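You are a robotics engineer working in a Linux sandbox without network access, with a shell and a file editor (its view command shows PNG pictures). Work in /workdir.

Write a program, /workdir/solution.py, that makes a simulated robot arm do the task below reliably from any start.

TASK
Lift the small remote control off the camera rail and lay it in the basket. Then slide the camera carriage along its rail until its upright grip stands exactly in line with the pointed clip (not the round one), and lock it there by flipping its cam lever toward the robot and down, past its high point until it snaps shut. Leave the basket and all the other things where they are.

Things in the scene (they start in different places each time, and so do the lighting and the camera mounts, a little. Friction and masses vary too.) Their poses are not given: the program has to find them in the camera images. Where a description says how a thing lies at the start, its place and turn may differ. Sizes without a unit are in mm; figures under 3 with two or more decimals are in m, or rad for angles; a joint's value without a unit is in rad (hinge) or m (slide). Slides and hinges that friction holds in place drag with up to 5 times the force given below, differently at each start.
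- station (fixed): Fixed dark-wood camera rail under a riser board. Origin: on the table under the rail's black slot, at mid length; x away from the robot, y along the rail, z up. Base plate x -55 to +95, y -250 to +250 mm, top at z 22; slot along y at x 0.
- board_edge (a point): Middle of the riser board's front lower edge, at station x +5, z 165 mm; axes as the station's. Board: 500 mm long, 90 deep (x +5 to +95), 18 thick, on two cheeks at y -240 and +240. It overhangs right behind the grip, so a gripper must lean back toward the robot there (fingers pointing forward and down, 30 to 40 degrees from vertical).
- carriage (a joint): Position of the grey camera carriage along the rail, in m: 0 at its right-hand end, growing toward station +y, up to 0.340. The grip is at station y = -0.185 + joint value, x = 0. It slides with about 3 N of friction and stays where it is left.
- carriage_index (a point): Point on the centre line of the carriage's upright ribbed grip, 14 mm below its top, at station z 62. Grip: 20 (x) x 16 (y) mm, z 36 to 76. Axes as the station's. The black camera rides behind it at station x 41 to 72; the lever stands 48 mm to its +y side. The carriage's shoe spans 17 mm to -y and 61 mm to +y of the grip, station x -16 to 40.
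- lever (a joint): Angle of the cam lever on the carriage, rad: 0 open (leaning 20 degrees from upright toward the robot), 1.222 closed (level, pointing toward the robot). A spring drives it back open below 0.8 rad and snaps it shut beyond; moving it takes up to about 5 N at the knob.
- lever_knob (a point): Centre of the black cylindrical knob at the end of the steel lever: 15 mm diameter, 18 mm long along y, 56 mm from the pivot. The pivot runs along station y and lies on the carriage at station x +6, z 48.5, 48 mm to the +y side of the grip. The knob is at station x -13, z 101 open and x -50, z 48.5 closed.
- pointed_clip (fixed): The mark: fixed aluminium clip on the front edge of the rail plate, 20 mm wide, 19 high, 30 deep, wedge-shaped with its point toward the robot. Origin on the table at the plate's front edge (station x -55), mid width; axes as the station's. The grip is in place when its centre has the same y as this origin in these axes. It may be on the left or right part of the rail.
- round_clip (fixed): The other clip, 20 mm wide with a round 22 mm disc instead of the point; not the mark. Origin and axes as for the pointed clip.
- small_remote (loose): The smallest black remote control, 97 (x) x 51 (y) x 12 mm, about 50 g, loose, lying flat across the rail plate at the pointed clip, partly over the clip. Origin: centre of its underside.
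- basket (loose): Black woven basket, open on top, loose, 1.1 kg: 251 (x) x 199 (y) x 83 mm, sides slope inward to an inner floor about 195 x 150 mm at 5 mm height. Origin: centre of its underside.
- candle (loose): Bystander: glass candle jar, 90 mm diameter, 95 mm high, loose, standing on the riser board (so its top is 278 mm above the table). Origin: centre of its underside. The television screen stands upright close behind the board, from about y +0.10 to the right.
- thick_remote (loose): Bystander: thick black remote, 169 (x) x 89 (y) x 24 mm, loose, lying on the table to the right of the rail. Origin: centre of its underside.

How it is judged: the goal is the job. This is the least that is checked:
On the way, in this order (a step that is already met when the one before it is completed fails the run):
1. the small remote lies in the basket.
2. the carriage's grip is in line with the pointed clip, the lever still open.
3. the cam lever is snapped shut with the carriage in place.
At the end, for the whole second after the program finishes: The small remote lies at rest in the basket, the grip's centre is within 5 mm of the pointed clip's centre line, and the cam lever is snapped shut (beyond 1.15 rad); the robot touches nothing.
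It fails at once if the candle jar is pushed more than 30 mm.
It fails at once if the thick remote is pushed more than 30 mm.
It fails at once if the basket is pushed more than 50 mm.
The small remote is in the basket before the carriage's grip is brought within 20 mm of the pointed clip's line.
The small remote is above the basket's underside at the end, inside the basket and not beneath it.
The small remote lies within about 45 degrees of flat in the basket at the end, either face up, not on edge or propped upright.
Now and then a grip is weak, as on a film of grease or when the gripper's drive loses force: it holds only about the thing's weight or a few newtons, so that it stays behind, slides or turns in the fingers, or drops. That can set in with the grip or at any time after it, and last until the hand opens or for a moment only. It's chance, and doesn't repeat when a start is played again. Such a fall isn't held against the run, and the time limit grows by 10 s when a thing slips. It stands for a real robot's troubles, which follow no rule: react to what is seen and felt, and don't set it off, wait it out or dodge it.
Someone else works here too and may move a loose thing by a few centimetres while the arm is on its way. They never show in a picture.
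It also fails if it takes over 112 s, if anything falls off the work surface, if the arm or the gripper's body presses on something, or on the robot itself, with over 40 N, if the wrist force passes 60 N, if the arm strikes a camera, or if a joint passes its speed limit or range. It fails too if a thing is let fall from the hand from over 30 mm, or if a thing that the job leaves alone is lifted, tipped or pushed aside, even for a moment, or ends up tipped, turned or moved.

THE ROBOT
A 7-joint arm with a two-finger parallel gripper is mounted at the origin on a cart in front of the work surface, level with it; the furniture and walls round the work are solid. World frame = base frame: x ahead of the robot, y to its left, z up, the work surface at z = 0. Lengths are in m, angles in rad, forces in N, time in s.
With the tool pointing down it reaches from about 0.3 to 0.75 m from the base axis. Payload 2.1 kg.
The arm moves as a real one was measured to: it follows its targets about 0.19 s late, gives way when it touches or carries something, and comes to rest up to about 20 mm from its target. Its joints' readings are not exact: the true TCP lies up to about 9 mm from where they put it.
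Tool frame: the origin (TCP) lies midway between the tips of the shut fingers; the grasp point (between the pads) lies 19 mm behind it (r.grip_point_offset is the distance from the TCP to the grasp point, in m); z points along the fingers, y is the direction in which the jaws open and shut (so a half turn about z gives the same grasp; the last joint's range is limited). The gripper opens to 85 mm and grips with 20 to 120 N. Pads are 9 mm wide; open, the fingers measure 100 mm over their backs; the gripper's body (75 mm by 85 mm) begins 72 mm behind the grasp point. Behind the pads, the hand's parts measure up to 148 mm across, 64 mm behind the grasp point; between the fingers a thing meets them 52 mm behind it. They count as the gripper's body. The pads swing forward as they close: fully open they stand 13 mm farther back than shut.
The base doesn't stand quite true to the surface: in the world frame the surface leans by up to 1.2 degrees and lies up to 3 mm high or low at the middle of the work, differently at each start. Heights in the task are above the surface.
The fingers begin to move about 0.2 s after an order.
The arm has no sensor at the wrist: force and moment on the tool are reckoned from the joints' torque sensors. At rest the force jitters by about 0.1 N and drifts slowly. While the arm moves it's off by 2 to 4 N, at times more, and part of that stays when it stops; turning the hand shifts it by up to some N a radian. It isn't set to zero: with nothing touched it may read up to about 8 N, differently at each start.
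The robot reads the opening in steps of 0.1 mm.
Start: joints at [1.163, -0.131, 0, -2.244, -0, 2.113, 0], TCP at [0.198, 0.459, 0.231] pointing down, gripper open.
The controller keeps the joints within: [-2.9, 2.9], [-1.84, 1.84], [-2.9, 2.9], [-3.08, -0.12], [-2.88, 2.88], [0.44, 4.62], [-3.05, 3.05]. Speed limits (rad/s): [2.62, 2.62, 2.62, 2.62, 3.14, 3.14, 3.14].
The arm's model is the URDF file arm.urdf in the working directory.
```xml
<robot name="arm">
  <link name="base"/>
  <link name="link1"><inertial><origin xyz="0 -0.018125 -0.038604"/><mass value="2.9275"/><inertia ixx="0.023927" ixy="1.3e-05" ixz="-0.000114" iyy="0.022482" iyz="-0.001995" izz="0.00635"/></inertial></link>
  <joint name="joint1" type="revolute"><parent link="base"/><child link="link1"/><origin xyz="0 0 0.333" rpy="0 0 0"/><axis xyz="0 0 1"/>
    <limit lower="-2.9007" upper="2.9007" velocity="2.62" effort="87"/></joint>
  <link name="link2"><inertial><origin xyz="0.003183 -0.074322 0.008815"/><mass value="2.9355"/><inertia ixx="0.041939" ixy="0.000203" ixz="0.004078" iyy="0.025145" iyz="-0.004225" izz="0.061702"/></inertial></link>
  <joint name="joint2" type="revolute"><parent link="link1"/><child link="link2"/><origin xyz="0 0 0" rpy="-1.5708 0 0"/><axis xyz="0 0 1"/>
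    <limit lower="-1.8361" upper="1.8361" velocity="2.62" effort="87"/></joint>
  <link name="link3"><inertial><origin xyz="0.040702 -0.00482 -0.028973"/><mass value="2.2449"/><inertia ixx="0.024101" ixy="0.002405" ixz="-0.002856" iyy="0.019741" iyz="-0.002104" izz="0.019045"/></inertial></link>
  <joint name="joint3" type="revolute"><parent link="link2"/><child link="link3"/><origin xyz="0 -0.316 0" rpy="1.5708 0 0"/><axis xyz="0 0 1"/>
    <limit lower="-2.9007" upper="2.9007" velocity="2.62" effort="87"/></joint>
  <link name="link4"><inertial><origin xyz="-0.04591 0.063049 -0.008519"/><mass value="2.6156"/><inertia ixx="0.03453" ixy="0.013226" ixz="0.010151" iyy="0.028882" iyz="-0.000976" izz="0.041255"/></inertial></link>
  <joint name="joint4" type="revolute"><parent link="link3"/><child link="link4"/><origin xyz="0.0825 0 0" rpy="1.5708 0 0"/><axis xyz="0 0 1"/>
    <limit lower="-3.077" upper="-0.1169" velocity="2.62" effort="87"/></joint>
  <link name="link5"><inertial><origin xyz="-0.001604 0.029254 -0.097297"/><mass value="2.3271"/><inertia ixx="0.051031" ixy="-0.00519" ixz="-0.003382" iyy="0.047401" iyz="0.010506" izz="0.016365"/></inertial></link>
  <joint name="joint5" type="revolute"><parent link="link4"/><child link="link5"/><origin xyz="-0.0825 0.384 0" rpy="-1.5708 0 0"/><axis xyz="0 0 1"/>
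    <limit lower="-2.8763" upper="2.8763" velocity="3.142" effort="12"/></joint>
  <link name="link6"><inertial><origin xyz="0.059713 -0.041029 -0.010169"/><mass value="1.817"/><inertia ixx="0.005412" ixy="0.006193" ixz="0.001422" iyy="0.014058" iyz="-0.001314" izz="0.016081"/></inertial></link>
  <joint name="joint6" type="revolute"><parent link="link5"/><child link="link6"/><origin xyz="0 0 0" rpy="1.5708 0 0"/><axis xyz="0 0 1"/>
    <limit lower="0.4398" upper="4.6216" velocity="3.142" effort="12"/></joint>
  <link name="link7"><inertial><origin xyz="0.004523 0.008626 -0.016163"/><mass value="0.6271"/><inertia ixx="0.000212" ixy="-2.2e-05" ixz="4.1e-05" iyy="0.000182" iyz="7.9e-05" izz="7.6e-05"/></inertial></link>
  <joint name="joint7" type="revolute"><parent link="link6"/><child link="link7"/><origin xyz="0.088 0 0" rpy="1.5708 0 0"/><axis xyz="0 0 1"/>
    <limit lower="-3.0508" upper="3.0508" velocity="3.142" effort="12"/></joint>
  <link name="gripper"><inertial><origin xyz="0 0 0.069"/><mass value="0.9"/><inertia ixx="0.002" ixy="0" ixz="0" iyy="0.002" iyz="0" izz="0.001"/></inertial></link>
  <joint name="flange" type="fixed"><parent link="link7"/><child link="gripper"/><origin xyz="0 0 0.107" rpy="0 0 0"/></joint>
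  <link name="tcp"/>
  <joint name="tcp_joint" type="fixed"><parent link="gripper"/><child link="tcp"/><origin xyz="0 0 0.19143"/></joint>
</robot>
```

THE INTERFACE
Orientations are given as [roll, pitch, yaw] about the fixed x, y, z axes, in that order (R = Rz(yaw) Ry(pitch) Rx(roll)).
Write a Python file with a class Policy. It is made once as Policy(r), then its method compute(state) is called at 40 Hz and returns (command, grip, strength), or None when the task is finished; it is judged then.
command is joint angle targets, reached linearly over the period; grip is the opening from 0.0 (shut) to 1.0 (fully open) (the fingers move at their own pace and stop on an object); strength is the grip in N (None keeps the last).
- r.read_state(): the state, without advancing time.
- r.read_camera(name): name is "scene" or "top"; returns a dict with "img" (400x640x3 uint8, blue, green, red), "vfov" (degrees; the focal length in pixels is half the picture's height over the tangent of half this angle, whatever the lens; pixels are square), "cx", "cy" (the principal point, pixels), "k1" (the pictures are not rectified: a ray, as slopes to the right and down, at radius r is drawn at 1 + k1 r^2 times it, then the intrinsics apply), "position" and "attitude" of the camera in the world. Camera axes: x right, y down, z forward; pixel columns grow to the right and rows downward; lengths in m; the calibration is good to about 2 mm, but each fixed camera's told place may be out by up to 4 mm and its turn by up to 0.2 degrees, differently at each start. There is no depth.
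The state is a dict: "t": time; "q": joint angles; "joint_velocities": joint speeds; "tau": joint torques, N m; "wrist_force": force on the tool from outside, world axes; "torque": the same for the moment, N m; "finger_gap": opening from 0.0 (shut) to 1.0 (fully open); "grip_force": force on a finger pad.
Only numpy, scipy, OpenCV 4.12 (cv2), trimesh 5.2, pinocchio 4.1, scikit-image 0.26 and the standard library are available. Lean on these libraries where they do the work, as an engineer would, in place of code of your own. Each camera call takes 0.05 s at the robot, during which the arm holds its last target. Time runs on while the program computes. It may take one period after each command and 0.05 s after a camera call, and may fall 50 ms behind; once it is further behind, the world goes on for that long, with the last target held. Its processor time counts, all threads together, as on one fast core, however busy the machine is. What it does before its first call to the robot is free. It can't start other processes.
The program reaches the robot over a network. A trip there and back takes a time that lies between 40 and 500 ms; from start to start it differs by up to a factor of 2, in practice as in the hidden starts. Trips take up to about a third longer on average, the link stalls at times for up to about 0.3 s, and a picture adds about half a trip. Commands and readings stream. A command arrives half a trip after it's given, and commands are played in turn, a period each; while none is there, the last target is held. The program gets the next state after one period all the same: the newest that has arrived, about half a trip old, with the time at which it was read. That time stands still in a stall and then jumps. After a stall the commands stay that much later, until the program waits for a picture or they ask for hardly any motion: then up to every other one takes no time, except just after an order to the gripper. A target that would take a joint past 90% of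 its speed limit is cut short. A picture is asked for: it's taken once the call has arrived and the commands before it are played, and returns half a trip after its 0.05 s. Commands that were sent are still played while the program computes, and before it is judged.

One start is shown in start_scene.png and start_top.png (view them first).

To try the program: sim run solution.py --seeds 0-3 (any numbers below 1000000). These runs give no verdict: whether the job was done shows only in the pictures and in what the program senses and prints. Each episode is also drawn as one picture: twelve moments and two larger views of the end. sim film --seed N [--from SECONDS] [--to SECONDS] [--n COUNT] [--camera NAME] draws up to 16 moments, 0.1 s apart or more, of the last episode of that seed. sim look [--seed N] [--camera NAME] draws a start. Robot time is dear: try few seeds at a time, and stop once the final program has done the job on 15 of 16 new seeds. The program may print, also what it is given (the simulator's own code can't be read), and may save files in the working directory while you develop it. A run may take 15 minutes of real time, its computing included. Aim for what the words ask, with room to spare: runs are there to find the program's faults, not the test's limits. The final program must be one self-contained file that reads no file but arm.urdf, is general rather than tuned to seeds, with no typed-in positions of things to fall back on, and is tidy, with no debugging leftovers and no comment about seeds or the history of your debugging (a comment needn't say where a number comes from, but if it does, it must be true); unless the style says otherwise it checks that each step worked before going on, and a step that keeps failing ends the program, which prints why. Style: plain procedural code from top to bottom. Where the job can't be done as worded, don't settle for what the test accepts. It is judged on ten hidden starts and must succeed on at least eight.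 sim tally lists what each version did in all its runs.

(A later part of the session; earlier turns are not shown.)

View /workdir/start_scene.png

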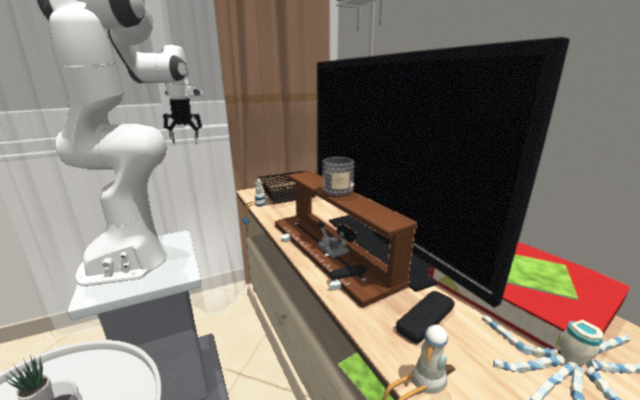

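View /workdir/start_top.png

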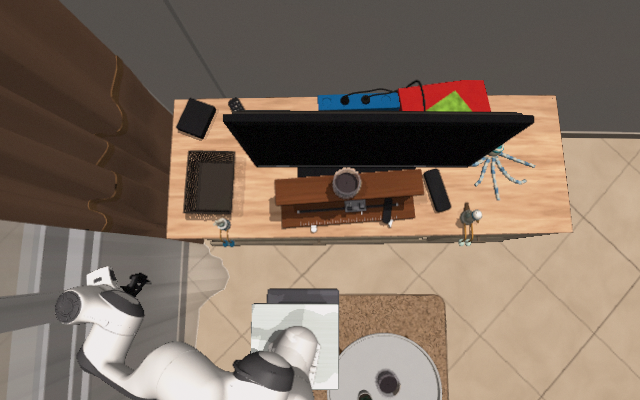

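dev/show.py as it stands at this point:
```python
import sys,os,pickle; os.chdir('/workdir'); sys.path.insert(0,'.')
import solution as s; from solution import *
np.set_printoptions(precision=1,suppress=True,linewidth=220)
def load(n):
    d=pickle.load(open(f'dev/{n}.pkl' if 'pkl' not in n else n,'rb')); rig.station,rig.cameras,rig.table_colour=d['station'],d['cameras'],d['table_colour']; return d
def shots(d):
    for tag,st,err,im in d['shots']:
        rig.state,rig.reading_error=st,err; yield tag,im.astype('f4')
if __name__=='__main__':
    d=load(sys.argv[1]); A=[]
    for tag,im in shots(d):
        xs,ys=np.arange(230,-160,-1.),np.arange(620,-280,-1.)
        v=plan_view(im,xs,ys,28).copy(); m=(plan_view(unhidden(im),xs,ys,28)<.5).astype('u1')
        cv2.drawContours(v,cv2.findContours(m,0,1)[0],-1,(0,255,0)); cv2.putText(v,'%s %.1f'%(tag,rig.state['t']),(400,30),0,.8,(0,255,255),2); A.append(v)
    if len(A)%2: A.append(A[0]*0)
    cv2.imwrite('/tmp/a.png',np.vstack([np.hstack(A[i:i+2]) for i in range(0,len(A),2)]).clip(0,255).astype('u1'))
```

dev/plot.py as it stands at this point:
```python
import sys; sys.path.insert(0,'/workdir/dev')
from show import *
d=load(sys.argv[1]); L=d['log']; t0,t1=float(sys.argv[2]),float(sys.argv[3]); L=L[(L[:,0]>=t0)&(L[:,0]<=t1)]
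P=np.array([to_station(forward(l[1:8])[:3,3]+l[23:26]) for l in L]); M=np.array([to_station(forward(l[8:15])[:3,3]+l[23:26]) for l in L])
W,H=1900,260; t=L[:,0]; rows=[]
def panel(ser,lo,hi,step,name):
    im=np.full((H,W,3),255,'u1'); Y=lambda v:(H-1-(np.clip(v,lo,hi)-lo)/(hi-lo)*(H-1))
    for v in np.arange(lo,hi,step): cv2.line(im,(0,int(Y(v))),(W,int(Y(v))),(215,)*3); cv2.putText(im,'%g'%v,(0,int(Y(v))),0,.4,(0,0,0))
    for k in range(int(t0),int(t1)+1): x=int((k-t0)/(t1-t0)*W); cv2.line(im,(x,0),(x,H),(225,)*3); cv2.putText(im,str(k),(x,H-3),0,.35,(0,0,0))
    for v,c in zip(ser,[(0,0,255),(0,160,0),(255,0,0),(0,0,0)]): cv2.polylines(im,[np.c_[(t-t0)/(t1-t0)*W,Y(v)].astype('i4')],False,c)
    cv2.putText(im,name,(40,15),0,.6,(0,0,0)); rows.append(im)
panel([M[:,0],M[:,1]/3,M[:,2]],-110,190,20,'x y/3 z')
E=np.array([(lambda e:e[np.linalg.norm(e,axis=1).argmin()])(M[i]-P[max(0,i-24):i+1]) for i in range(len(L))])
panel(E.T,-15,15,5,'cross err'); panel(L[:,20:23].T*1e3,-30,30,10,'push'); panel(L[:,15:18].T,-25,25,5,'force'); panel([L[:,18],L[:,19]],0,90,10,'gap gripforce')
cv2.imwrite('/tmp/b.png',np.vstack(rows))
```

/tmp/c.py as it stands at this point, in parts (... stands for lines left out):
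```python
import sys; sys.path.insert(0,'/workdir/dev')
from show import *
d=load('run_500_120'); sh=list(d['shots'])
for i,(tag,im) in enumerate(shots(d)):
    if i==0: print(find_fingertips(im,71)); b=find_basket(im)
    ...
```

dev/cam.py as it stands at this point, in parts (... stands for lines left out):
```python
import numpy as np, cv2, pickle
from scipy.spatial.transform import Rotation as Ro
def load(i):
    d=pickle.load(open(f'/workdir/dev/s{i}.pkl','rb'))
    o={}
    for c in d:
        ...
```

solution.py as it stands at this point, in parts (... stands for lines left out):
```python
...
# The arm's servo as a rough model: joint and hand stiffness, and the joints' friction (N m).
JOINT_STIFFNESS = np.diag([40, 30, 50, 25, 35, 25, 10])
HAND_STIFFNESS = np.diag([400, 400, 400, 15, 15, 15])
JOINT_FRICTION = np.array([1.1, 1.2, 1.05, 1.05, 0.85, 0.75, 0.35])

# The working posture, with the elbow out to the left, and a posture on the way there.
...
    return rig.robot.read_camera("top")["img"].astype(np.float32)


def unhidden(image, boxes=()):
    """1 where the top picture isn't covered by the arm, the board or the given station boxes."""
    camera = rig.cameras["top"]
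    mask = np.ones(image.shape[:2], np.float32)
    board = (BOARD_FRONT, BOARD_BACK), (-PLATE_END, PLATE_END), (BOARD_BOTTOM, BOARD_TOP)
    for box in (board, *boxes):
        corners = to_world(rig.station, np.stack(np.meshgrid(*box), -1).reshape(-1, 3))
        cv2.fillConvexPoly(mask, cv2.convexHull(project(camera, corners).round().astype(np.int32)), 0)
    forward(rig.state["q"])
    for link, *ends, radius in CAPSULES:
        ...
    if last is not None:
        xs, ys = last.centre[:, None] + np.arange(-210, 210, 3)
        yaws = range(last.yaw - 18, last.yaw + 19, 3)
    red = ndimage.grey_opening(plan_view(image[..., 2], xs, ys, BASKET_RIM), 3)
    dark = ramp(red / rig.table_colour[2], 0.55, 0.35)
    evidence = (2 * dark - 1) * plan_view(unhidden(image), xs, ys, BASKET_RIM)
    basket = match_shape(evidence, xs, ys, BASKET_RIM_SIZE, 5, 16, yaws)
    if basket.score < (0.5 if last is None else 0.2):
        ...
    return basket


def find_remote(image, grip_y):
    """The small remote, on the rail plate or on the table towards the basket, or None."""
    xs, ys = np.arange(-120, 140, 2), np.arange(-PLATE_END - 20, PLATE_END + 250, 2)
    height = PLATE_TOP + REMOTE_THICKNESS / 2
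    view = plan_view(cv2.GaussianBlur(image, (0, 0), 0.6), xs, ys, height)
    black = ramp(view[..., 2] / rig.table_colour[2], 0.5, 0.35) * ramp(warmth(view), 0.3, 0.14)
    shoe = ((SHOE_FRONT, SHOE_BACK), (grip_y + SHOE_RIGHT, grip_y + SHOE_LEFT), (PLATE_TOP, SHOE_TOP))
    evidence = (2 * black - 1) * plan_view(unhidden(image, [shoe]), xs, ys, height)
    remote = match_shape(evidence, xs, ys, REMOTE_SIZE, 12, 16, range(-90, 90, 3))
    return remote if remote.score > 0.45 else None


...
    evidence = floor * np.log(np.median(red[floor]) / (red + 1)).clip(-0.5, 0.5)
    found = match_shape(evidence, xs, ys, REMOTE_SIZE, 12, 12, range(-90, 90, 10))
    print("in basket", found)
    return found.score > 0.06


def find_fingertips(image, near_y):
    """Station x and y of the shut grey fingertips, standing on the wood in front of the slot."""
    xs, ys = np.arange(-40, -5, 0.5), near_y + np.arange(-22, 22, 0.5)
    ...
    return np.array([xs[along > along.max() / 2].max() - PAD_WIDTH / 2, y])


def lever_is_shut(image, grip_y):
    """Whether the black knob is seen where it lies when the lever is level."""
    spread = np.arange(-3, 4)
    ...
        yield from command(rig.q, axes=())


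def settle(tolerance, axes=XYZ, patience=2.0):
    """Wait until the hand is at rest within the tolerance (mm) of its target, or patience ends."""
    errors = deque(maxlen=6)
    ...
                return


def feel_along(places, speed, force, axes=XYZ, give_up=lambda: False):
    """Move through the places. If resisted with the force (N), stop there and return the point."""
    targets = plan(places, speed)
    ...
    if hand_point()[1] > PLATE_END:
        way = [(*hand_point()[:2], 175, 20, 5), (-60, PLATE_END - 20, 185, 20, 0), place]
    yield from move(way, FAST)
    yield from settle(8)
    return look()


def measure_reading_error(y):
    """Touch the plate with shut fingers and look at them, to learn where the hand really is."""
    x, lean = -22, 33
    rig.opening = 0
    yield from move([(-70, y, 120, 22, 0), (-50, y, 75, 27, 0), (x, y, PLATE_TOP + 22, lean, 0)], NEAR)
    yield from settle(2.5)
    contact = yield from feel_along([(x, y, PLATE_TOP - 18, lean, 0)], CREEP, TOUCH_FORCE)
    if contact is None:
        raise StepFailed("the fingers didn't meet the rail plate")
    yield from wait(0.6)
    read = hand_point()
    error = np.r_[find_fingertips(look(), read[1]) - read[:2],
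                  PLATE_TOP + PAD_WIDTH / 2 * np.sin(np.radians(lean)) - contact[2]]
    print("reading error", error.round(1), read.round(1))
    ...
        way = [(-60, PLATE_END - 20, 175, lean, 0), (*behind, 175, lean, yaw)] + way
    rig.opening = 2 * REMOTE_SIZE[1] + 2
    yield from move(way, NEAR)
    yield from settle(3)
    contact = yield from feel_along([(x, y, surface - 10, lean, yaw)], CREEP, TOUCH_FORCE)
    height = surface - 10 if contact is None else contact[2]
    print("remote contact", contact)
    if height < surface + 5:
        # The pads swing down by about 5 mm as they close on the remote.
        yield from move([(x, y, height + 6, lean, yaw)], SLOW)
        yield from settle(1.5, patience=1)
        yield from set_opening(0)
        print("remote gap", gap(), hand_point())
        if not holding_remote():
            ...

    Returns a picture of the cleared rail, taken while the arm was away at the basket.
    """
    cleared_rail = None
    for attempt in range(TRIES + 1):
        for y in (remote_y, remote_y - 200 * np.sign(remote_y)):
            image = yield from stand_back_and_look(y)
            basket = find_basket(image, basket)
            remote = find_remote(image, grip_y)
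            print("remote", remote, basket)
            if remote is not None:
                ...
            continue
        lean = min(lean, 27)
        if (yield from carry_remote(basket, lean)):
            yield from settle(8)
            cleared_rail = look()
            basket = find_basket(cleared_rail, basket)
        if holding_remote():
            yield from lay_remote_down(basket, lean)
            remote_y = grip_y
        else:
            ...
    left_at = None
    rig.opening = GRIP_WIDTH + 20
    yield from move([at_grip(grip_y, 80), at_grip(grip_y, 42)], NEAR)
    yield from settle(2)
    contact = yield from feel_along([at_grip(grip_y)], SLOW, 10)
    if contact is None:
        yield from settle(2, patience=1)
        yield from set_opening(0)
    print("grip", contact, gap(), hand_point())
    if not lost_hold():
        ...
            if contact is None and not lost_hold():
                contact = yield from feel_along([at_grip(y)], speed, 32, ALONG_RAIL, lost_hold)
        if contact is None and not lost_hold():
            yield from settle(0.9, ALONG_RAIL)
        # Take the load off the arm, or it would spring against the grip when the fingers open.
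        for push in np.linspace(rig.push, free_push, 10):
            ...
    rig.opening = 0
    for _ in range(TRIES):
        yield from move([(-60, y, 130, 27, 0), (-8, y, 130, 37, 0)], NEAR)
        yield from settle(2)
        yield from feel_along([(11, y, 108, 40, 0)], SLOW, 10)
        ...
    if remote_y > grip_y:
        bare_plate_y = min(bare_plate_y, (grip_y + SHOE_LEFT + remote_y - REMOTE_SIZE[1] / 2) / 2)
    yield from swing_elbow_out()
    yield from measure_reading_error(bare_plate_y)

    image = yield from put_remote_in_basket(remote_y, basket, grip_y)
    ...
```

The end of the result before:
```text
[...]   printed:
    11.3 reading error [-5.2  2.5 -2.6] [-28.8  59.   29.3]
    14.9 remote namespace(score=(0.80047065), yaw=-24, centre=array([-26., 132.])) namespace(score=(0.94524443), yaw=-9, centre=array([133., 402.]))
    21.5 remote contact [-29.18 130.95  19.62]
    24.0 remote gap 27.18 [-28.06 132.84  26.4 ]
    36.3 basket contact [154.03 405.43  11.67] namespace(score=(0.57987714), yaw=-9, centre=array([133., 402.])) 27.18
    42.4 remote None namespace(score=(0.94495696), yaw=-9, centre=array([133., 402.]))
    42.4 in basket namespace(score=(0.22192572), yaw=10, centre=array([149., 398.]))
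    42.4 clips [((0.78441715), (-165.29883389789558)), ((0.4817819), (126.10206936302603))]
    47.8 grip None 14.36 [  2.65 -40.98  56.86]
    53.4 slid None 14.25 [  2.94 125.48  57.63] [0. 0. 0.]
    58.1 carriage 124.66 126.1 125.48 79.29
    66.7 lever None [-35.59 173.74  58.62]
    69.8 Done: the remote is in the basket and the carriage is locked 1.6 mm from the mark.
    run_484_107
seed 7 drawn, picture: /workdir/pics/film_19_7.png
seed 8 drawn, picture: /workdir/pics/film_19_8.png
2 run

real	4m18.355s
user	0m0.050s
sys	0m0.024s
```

```bash
cd /workdir; python3 dev/show.py run_490_124; cp /tmp/a.png /tmp/c.png; python3 dev/show.py run_484_107; python3 dev/plot.py run_484_107 4 70
```

View /tmp/c.png

View /tmp/a.png

View /tmp/b.png

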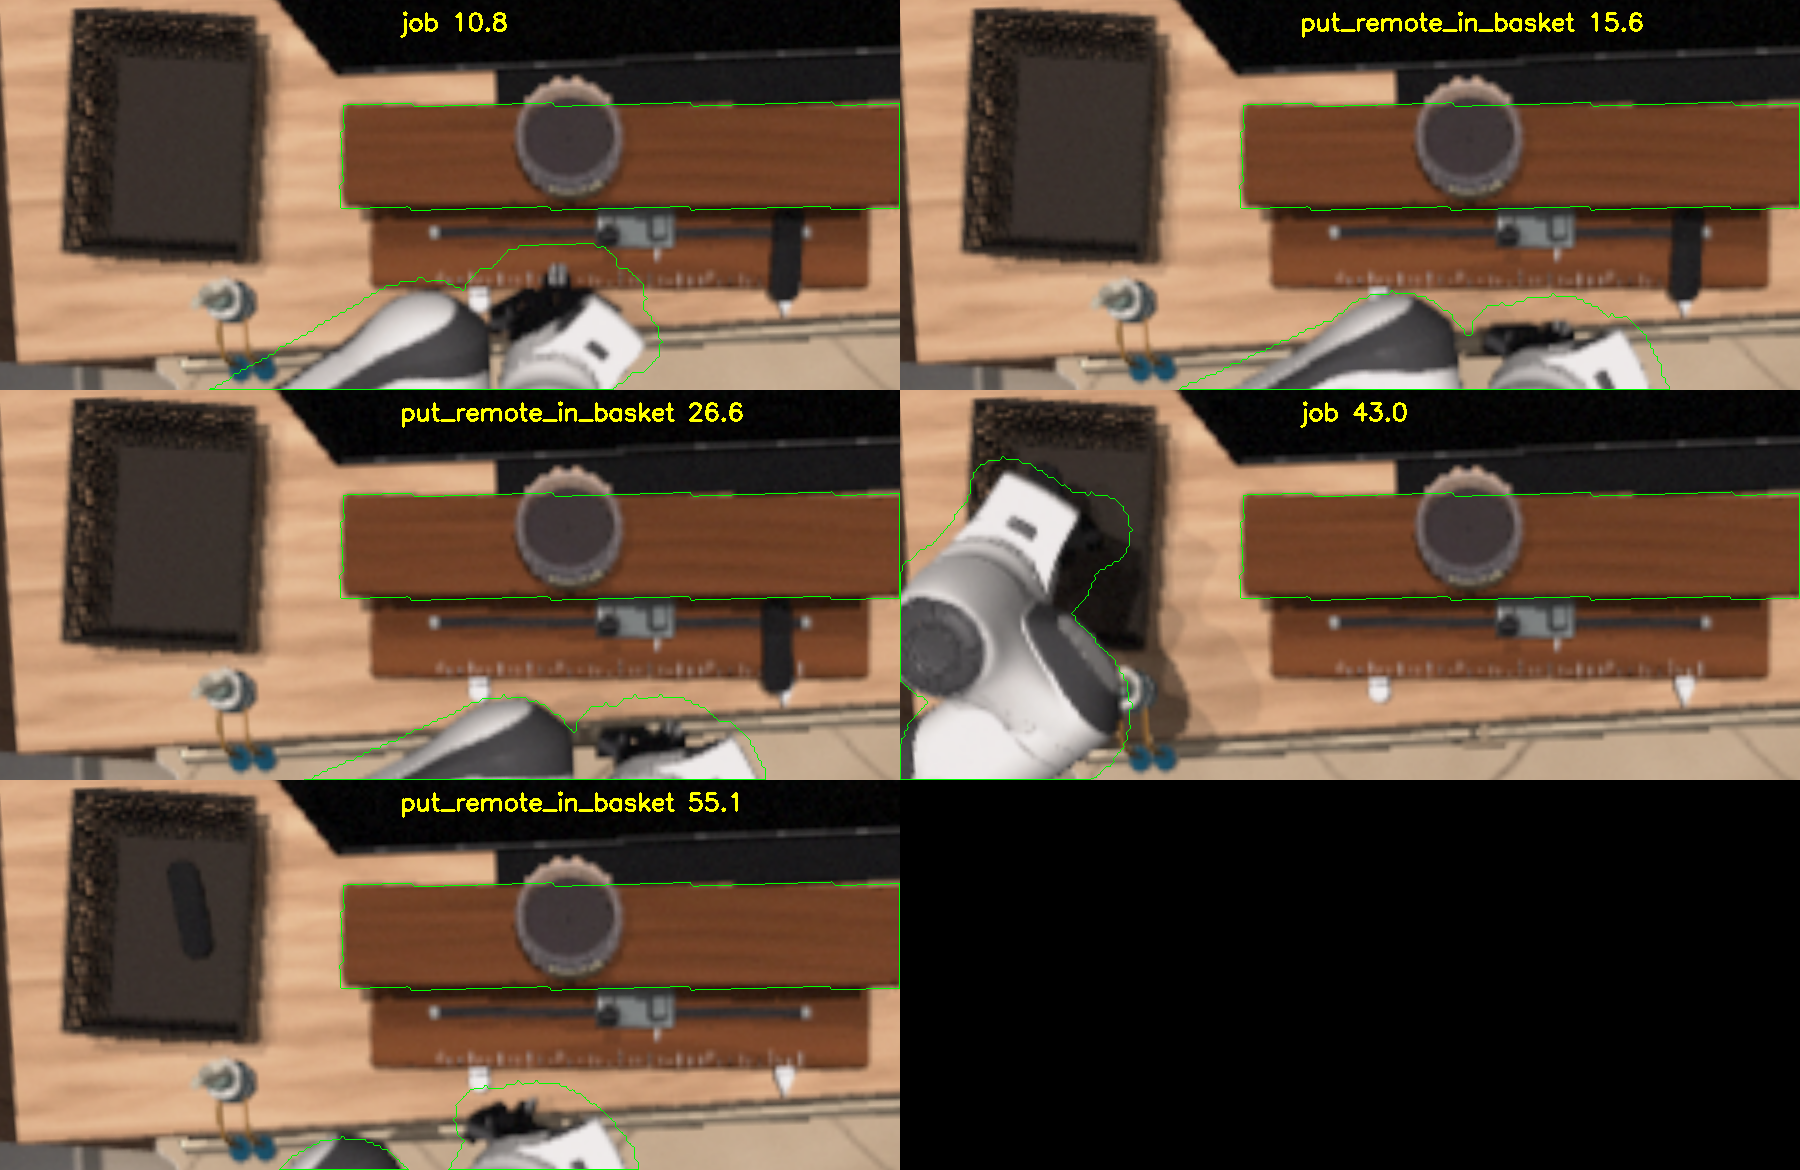

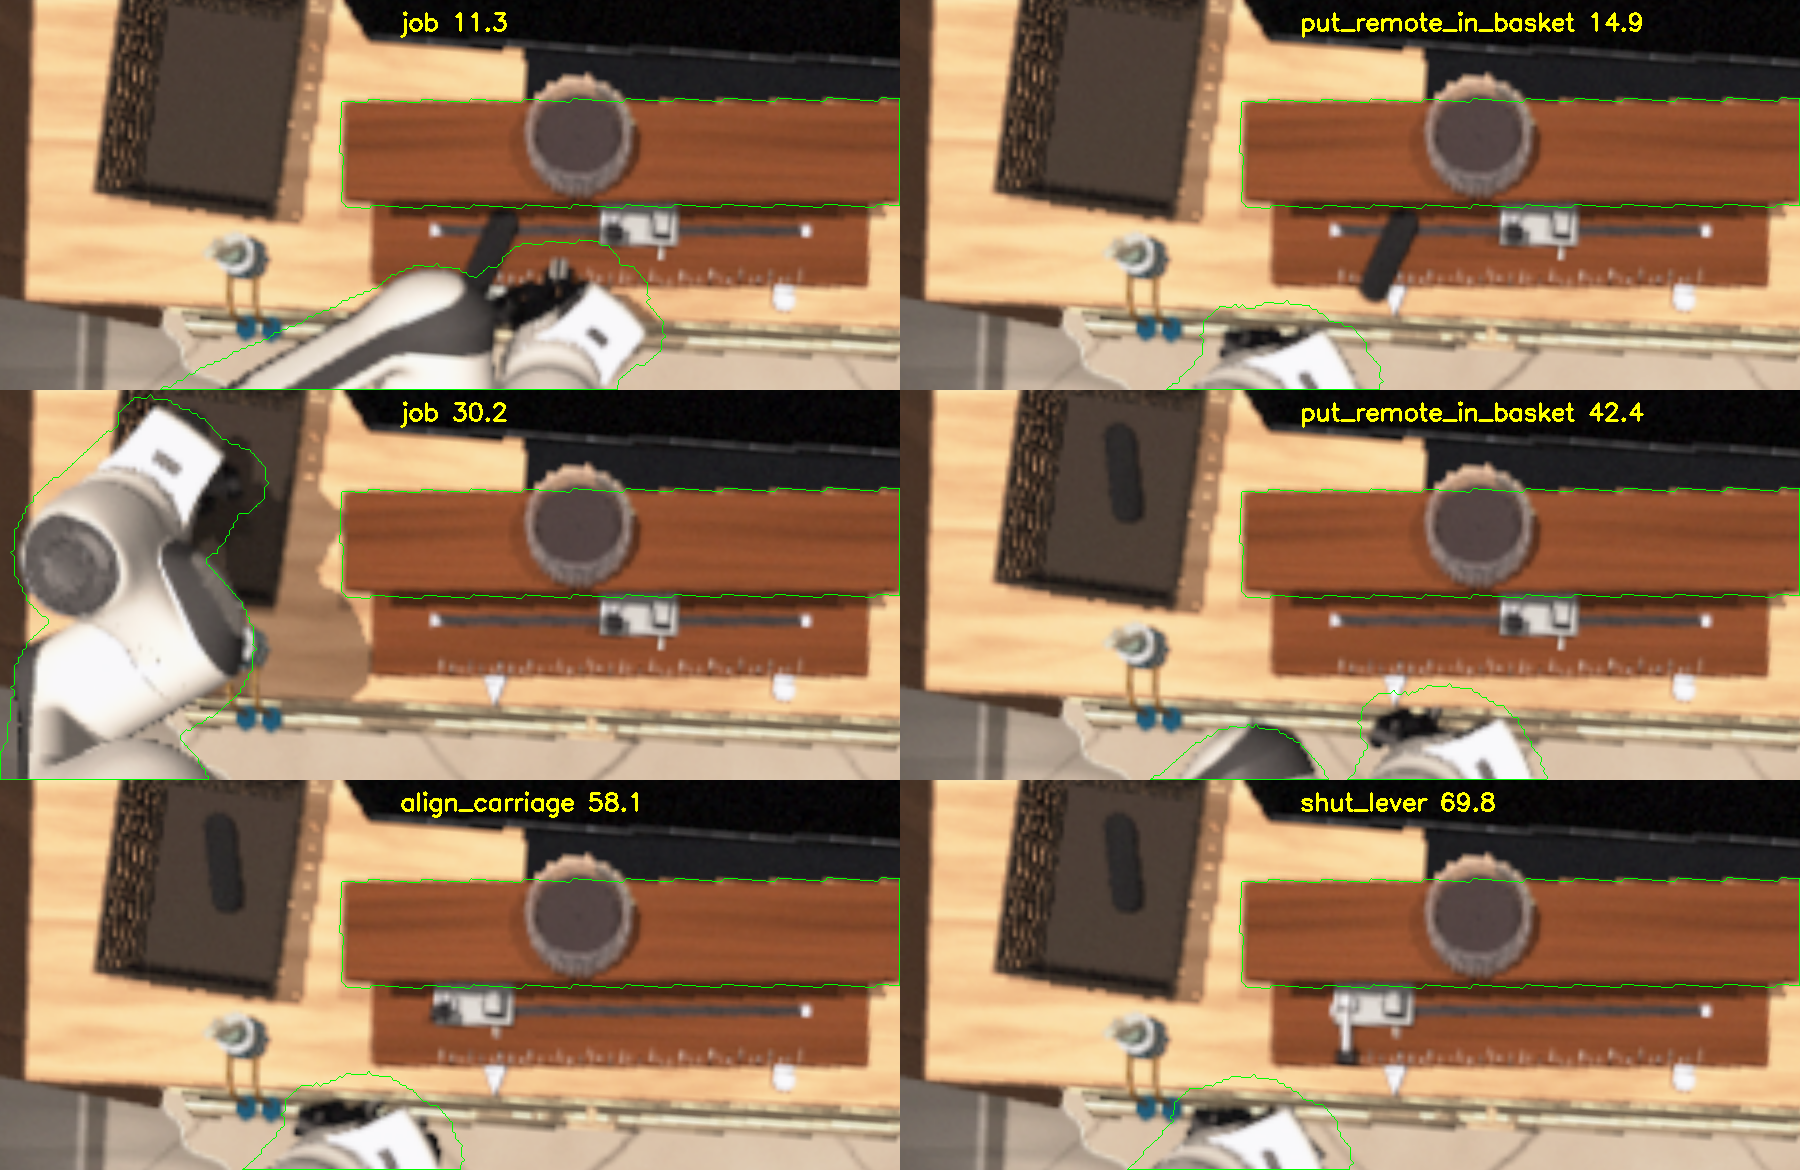

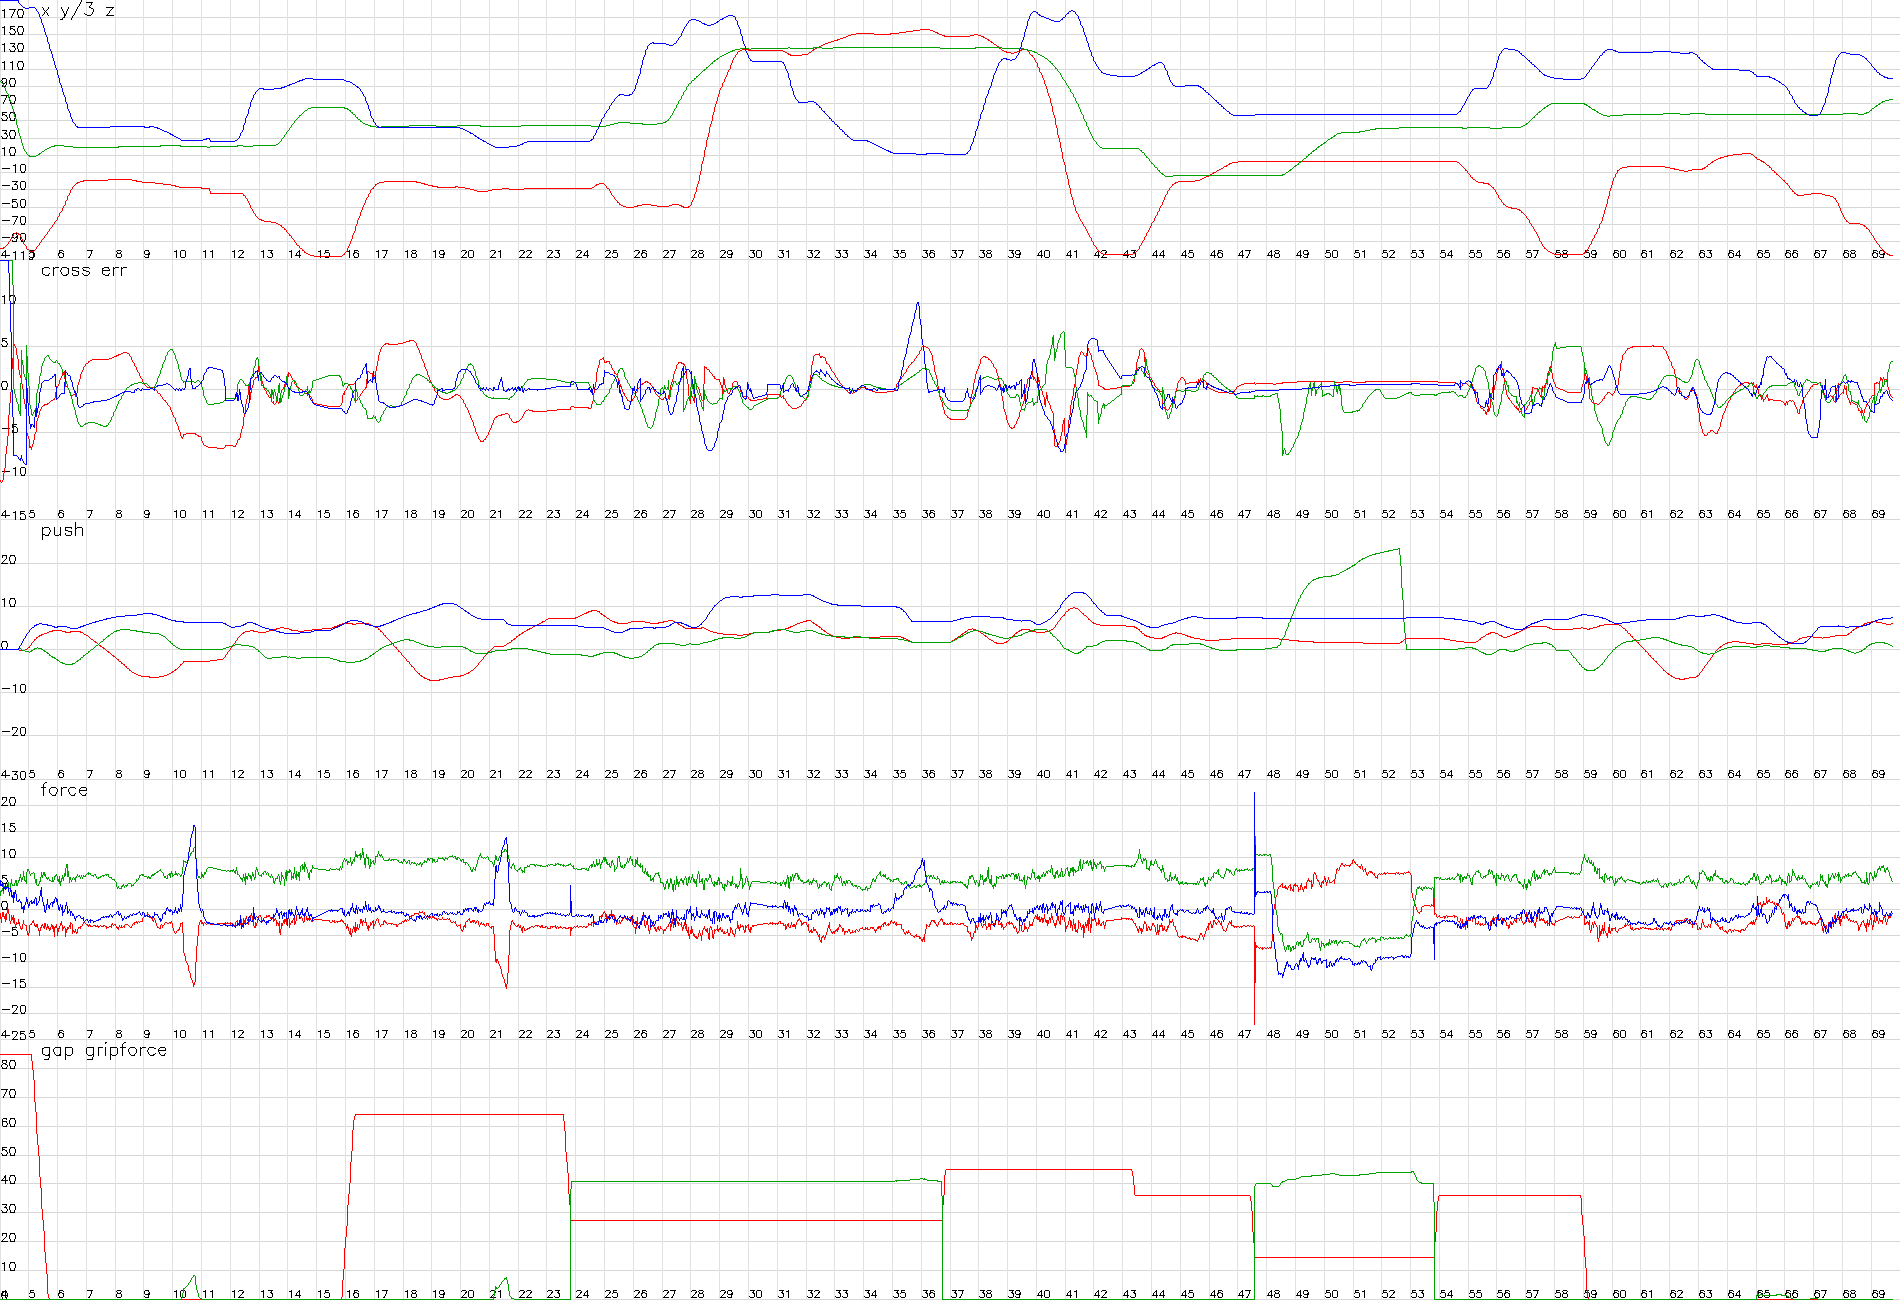

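```bash
cd /workdir; python3 - <<'E'
s=open('solution.py').read()
def rep(a,b,n=1):
    global s
    assert s.count(a)>=1,a
    s=s.replace(a,b)
rep('''def unhidden(image, boxes=()):
    """1 where the top picture isn't covered by the arm, the board or the given station boxes."""''','''def box(xs, ys, zs, origin=(0, 0), yaw=0):
    """World corners of a box with these ranges about a point and heading on the table."""
    frame = rig.station @ pose(np.r_[origin, 0] * MM, (0, 0, np.radians(yaw)))
    return to_world(frame, np.stack(np.meshgrid(xs, ys, zs), -1).reshape(-1, 3))


def unhidden(image, boxes=()):
    """1 where the top picture isn't covered by the arm, the board or the given boxes."""''')
rep('''    board = (BOARD_FRONT, BOARD_BACK), (-PLATE_END, PLATE_END), (BOARD_BOTTOM, BOARD_TOP)
    for box in (board, *boxes):
        corners = to_world(rig.station, np.stack(np.meshgrid(*box), -1).reshape(-1, 3))
''','''    board = box((BOARD_FRONT, BOARD_BACK), (-PLATE_END, PLATE_END), (BOARD_BOTTOM, BOARD_TOP))
    for corners in (board, *boxes):
''')
rep("def find_remote(image, grip_y):","def find_remote(image, grip_y, basket):")
rep('''    shoe = ((SHOE_FRONT, SHOE_BACK), (grip_y + SHOE_RIGHT, grip_y + SHOE_LEFT), (PLATE_TOP, SHOE_TOP))
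    evidence = (2 * black - 1) * plan_view(unhidden(image, [shoe]), xs, ys, height)
''','''    others = [box((SHOE_FRONT, SHOE_BACK), (SHOE_RIGHT, SHOE_LEFT), (PLATE_TOP, SHOE_TOP), (0, grip_y)),
              box(*np.outer(BASKET_RIM_SIZE, (-0.52, 0.52)), (BASKET_RIM / 2, BASKET_RIM),
                  basket.centre, basket.yaw)]
    evidence = (2 * black - 1) * plan_view(unhidden(image, others), xs, ys, height)
''')
rep("    return remote if remote.score > 0.45 else None","    rig.dbg = remote\n    return remote if remote.score > 0.45 else None")
rep("find_remote(image, grip_y)\n","find_remote(image, grip_y, basket)\n")
rep('''    red = ndimage.grey_opening(plan_view(image[..., 2], xs, ys, BASKET_RIM), 3)
    dark = ramp(red / rig.table_colour[2], 0.55, 0.35)
''','''    view = plan_view(image, xs, ys, BASKET_RIM)
    dark = ramp(view[..., 2] / rig.table_colour[2], 0.55, 0.35) * ramp(warmth(view), 0.33, 0.23)
    dark = ndimage.grey_closing(dark, 3)
''')
a=s.index('def find_fingertips'); b=s.index('def lever_is_shut')
s=s[:a]+'''def find_fingertips(image, bare, near_y):
    """Station x and y of the shut grey fingertips on the plate; `bare` shows it without them."""
    xs, ys = np.arange(-46, 6, 0.5), near_y + np.arange(-22, 22, 0.5)
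    view, before = (plan_view(picture, xs, ys, PLATE_TOP + 8) for picture in (image, bare))
    wood = np.median(before, axis=(0, 1))
    grey = (view - before) @ [1, 0, -wood[0] / wood[2]]
    if grey.max() < 20:
        raise StepFailed("the fingertips aren't seen on the rail plate")
    grey = ramp(grey, 0.25 * grey.max(), 0.75 * grey.max())
    y = np.average(ys, weights=grey.sum(0))
    along = grey[:, np.abs(ys - y) < 6].mean(1)
    return np.array([xs[along > along.max() / 2].max() - PAD_WIDTH / 2, y])


'''+s[b:]
rep("def measure_reading_error(y):","def measure_reading_error(y, bare):")
rep("find_fingertips(look(), read[1])","find_fingertips(look(), bare, read[1])")
rep("measure_reading_error(bare_plate_y)","measure_reading_error(bare_plate_y, image)")
rep("x, lean = -22, 33","x, lean = -16, 33")
rep("[1.1, 1.2, 1.05, 1.05, 0.85, 0.75, 0.35]","[0.95, 1.05, 0.9, 0.9, 0.75, 0.65, 0.32]")
# no winding up at rest
rep("    yield from settle(2.5)\n","    yield from wait(0.2)\n"); rep("    yield from settle(3)\n","    yield from wait(0.2)\n")
rep("        yield from settle(1.5, patience=1)\n","        yield from wait(0.2)\n")
rep("yield from settle(8)","yield from wait(0.2)"); rep("yield from settle(2)","yield from wait(0.2)"); rep("        yield from settle(2, patience=1)\n","")
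a=s.index('def settle'); b=s.index('def feel_along')
s=s[:a]+'''def settle_along_rail(tolerance):
    """Keep pushing along the rail, for two seconds at most, until within the tolerance (mm)."""
    for _ in range(round(2 / PERIOD)):
        if abs((forward(rig.q) - forward(rig.state["q"]))[:3, 3] @ rig.station[:3, 1]) < tolerance * MM:
            return
        yield from command(rig.q, ALONG_RAIL)


'''+s[b:]
rep("yield from settle(0.9, ALONG_RAIL)","yield from settle_along_rail(0.6)\n            yield from wait(0.2)")
rep('''            remote = find_remote(image, grip_y, basket)
            print("remote", remote, basket)
            if remote is not None:
                break
            if cleared_rail is not None and remote_in_basket(image, basket):
                return cleared_rail
''','''            remote = find_remote(image, grip_y, basket)
            print("remote", rig.dbg, basket)
            if cleared_rail is not None and (laid_down or remote is None) and remote_in_basket(image, basket):
                return cleared_rail
            if remote is not None:
                break
''')
rep("    cleared_rail = None\n","    cleared_rail, laid_down = None, False\n")
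rep('''        if holding_remote():
            yield from lay_remote_down''','''        laid_down = holding_remote()
        if laid_down:
            yield from lay_remote_down''')
rep("    return found.score > 0.06","    rig.dbg = found\n    return found.score > 0.06")
open('solution.py','w').write(s)
E
cat > /tmp/c.py <<'E'
import sys; sys.path.insert(0,'/workdir/dev')
from show import *
s.print=lambda *a:None
f=lambda o:'%.2f %s %d'%(o.score,o.centre,o.yaw)
for n,k in(('run_500_120',0),('run_490_124',6),('run_484_107',9)):
  d=load(n); bare=pickle.load(open(f'dev/s{k}.pkl','rb'))['top'][0]['img'].astype('f4')
  for i,(tag,im) in enumerate(shots(d)):
    if i==0: print(find_fingertips(im,bare,hand_point()[1])-hand_point()[:2]); b=find_basket(im)
    try: g=find_carriage(im)
    except StepFailed: g=0
    b2=find_basket(im,b); remote_in_basket(im,b); ib=rig.dbg; find_remote(im,g,b); print(tag,'B',f(b2),'in',f(ib),'R',f(rig.dbg))
  if k==9:
    for l in d['log'][(d['log'][:,0]>64.6)&(d['log'][:,0]<66.8)][::3]:
        T=forward(l[8:15]); p=to_station(T[:3,3]+l[23:26]); ax=T[:3,:3].T@rig.station[:3,:3]; r=ax@(np.array([-13,p[1],101])-p); print('%.2f'%l[0],p,r,l[15:18],'%.1f'%l[19])
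rig.state=dict(q=np.array([1.163,-.131,0,-2.244,0,2.113,0])); rig.reading_error=np.zeros(3)
for i in range(14):
    d=pickle.load(open(f'dev/s{i}.pkl','rb')); rig.robot=SimpleNamespace(read_camera=lambda n:d[n][0])
    im=find_station(); b=find_basket(im); remote_in_basket(im,b); ib=rig.dbg; r=find_remote(im,find_carriage(im),b); print(i,f(b),'in',f(ib),'R',f(r))
E
python3 /tmp/c.py
```

```text
[-6.2  1. ]
measure_reading_error B 0.89 [ 62. 446.] 12 in 0.01 [158. 460.] -80 R 0.84 [ -32. -150.] -6
clear_remote B 0.89 [ 62. 446.] 12 in 0.01 [158. 460.] -80 R 0.35 [ -10. -132.] -84
clear_remote B 0.89 [ 62. 446.] 12 in 0.01 [158. 460.] -80 R 0.84 [ -32. -150.] -6
lay_remote_down B 0.52 [ 65. 443.] 12 in 0.19 [ 66. 460.] 0 R 0.28 [-4. -8.] -90
clear_remote B 0.54 [ 65. 446.] 12 in 0.19 [ 60. 442.] 20 R 0.28 [-4. -8.] -90
job B 0.88 [ 62. 446.] 12 in 0.21 [ 78. 450.] 20 R 0.28 [-4. -8.] -90
slide_carriage B 0.89 [ 62. 446.] 12 in 0.21 [ 78. 450.] 20 R 0.26 [ 76. 266.] 0
job B 0.89 [ 62. 446.] 12 in 0.21 [ 78. 450.] 20 R 0.26 [ 76. 266.] 0
flip_lever B 0.89 [ 62. 446.] 12 in 0.21 [ 78. 450.] 20 R 0.26 [ 76. 266.] 0
job B 0.89 [ 62. 446.] 12 in 0.21 [ 78. 450.] 20 R 0.26 [ 76. 266.] 0
[-9.   0.4]
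job B 0.79 [ 86. 442.] -3 in 0.01 [182. 446.] -90 R 0.80 [ -26. -166.] -3
put_remote_in_basket B 0.79 [ 86. 442.] -3 in 0.01 [182. 448.] 80 R 0.79 [ -26. -166.] -3
put_remote_in_basket B 0.79 [ 86. 442.] -3 in 0.01 [182. 448.] 80 R 0.78 [ -26. -158.] 0
job B 0.49 [ 89. 436.] 0 in 0.22 [ 56. 448.] -20 R 0.28 [ -4. -16.] -90
put_remote_in_basket B 0.79 [ 86. 442.] -3 in 0.23 [102. 432.] 10 R 0.28 [ -4. -14.] -90
[-5.2  2.9]
job B 0.92 [131. 402.] -9 in 0.01 [230. 396.] 80 R 0.44 [-26. 132.] -24
put_remote_in_basket B 0.92 [131. 402.] -9 in 0.01 [230. 398.] 80 R 0.80 [-26. 132.] -24
job B 0.58 [134. 402.] -9 in 0.22 [128. 402.] -30 R 0.29 [ -4. -20.] -90
put_remote_in_basket B 0.92 [131. 402.] -9 in 0.22 [150. 398.] 10 R 0.29 [ -4. -20.] -90
align_carriage B 0.92 [131. 402.] -9 in 0.22 [148. 398.] 10 R 0.31 [-92. 336.] -84
shut_lever B 0.92 [131. 402.] -9 in 0.22 [148. 398.] 10 R 0.29 [ -2. 144.] -90
64.62 [ 11.8 172.9 108.3] [-23.8  -0.1 -10. ] [-3.9  4.7 -1.4] 0.0
64.70 [ 11.8 173.  108.1] [-23.7  -0.1 -10.2] [-3.3  4.9 -1.1] 0.0
64.78 [ 11.7 173.2 107.8] [-23.4  -0.1 -10.4] [-2.8  5.2 -0.9] 0.0
64.85 [ 11.2 173.4 106.8] [-22.4  -0.1 -10.9] [-2.5  6.1  0. ] 0.0
64.92 [  9.5 172.6 104.8] [-19.8  -0.  -11.3] [-2.7  6.9  0.4] 0.0
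65.00 [  7.2 171.8 102.4] [-16.5  -0.  -11.7] [-1.8  5.6 -0.7] 0.0
65.08 [  5.6 171.8 101.4] [-14.6   0.  -11.5] [ 1.1  6.3 -0.5] 1.2
65.15 [  4.4 172.1 101.2] [-13.6   0.  -10.9] [ 1.3  4.9 -0. ] 1.5
65.22 [  2.9 171.9 100.9] [-12.3   0.  -10.1] [ 1.   5.3 -1.4] 1.2
65.30 [  1.3 172.3 101.1] [-11.1  -0.   -8.9] [ 1.   5.6 -0.9] 1.2
65.38 [ -0.7 172.7 101.2] [-9.8 -0.  -7.5] [ 2.4  6.1 -2.5] 1.2
65.45 [ -2.9 173.  101. ] [-7.9 -0.  -6.3] [ 2.   6.6 -2.1] 1.2
65.53 [ -5.4 173.1 100.2] [-5.5 -0.  -5.3] [ 1.3  5.6 -1.3] 1.2
65.60 [ -7.9 173.1  99. ] [-2.8 -0.  -4.7] [ 1.1  5.5 -0.9] 1.3
65.67 [-10.3 173.1  97.6] [-0.1 -0.  -4.3] [0.7 5.4 0.2] 1.4
65.75 [-12.7 173.1  96.2] [ 2.6 -0.  -4. ] [1.2 5.6 0.8] 1.4
65.83 [-15.  173.1  94.7] [ 5.3  0.  -3.9] [0.5 6.5 1.8] 1.5
65.90 [-17.3 173.1  93.1] [ 8.1  0.  -4. ] [-0.4  4.9  2.2] 1.4
65.97 [-19.6 173.1  91.2] [11.   0.  -4.2] [-0.9  5.4  2.4] 1.2
66.05 [-22.1 173.2  88.6] [14.5  0.  -5. ] [-3.7  4.6  2.6] 1.1
66.12 [-25.1 173.3  84.9] [19.   0.  -6.5] [-2.4  7.   2.8] 0.7
66.20 [-28.4 173.4  80.7] [24.   0.1 -8.5] [-3.   5.4  0.9] 0.4
66.28 [-31.2 173.5  76.1] [ 28.8   0.1 -11.2] [-1.8  7.7  0. ] 0.0
66.35 [-33.8 173.2  71.6] [ 33.1   0.1 -14. ] [-1.9  6.8  0.6] 0.0
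66.42 [-35.9 172.4  67.9] [ 36.7   0.  -16.5] [-1.5  6.3 -0.1] 0.0
66.50 [-36.8 172.   65. ] [ 38.8   0.  -18.8] [-1.8  6.  -0.6] 0.0
66.58 [-36.6 172.5  62.8] [ 39.6  -0.  -21.2] [-2.9  6.  -0.8] 0.0
66.65 [-36.  173.3  60.6] [ 40.   -0.  -23.6] [-2.6  5.8 -0.8] 0.0
66.72 [-35.6 173.7  58.6] [ 40.5  -0.1 -25.8] [-2.6  5.5  0.1] 0.0
0 0.90 [ 62. 446.] 12 in 0.01 [158. 460.] -80 R 0.84 [ -32. -150.] -6
1 0.94 [142. 386.] 12 in 0.01 [234. 398.] -80 R 0.76 [ -20. -180.] -27
2 0.75 [154. 442.] 15 in 0.00 [256. 442.] -70 R 0.80 [ -20. -172.] -24
3 0.92 [ 90. 490.] 6 in 0.11 [126. 542.] 0 R 0.78 [ -20. -164.] -3
4 0.95 [ 86. 470.] 12 in 0.01 [-10. 458.] -80 R 0.70 [-14. 134.] -21
5 0.91 [ 98. 462.] 9 in 0.01 [192. 476.] -80 R 0.73 [ -16. -156.] -3
6 0.81 [ 86. 442.] -3 in 0.01 [184. 446.] -90 R 0.80 [ -26. -166.] -3
7 0.95 [102. 474.] 12 in 0.01 [  2. 450.] -80 R 0.59 [-16. 142.] -30
8 0.95 [158. 474.] 12 in 0.02 [250. 486.] -80 R 0.75 [-20. 152.] -24
9 0.93 [134. 402.] -9 in 0.01 [228. 396.] 80 R 0.80 [-26. 132.] -24
10 0.92 [ 94. 478.] 9 in 0.01 [ -8. 462.] -80 R 0.75 [ -18. -146.] -30
11 0.94 [ 78. 462.] 6 in 0.16 [150. 460.] -80 R 0.82 [-26. 138.] -12
12 0.87 [126. 426.] 0 in 0.01 [222. 414.] -90 R 0.82 [ -26. -156.] -18
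13 0.89 [122. 490.] 12 in 0.01 [ 22. 466.] -80 R 0.77 [ -24. -146.] -18
```

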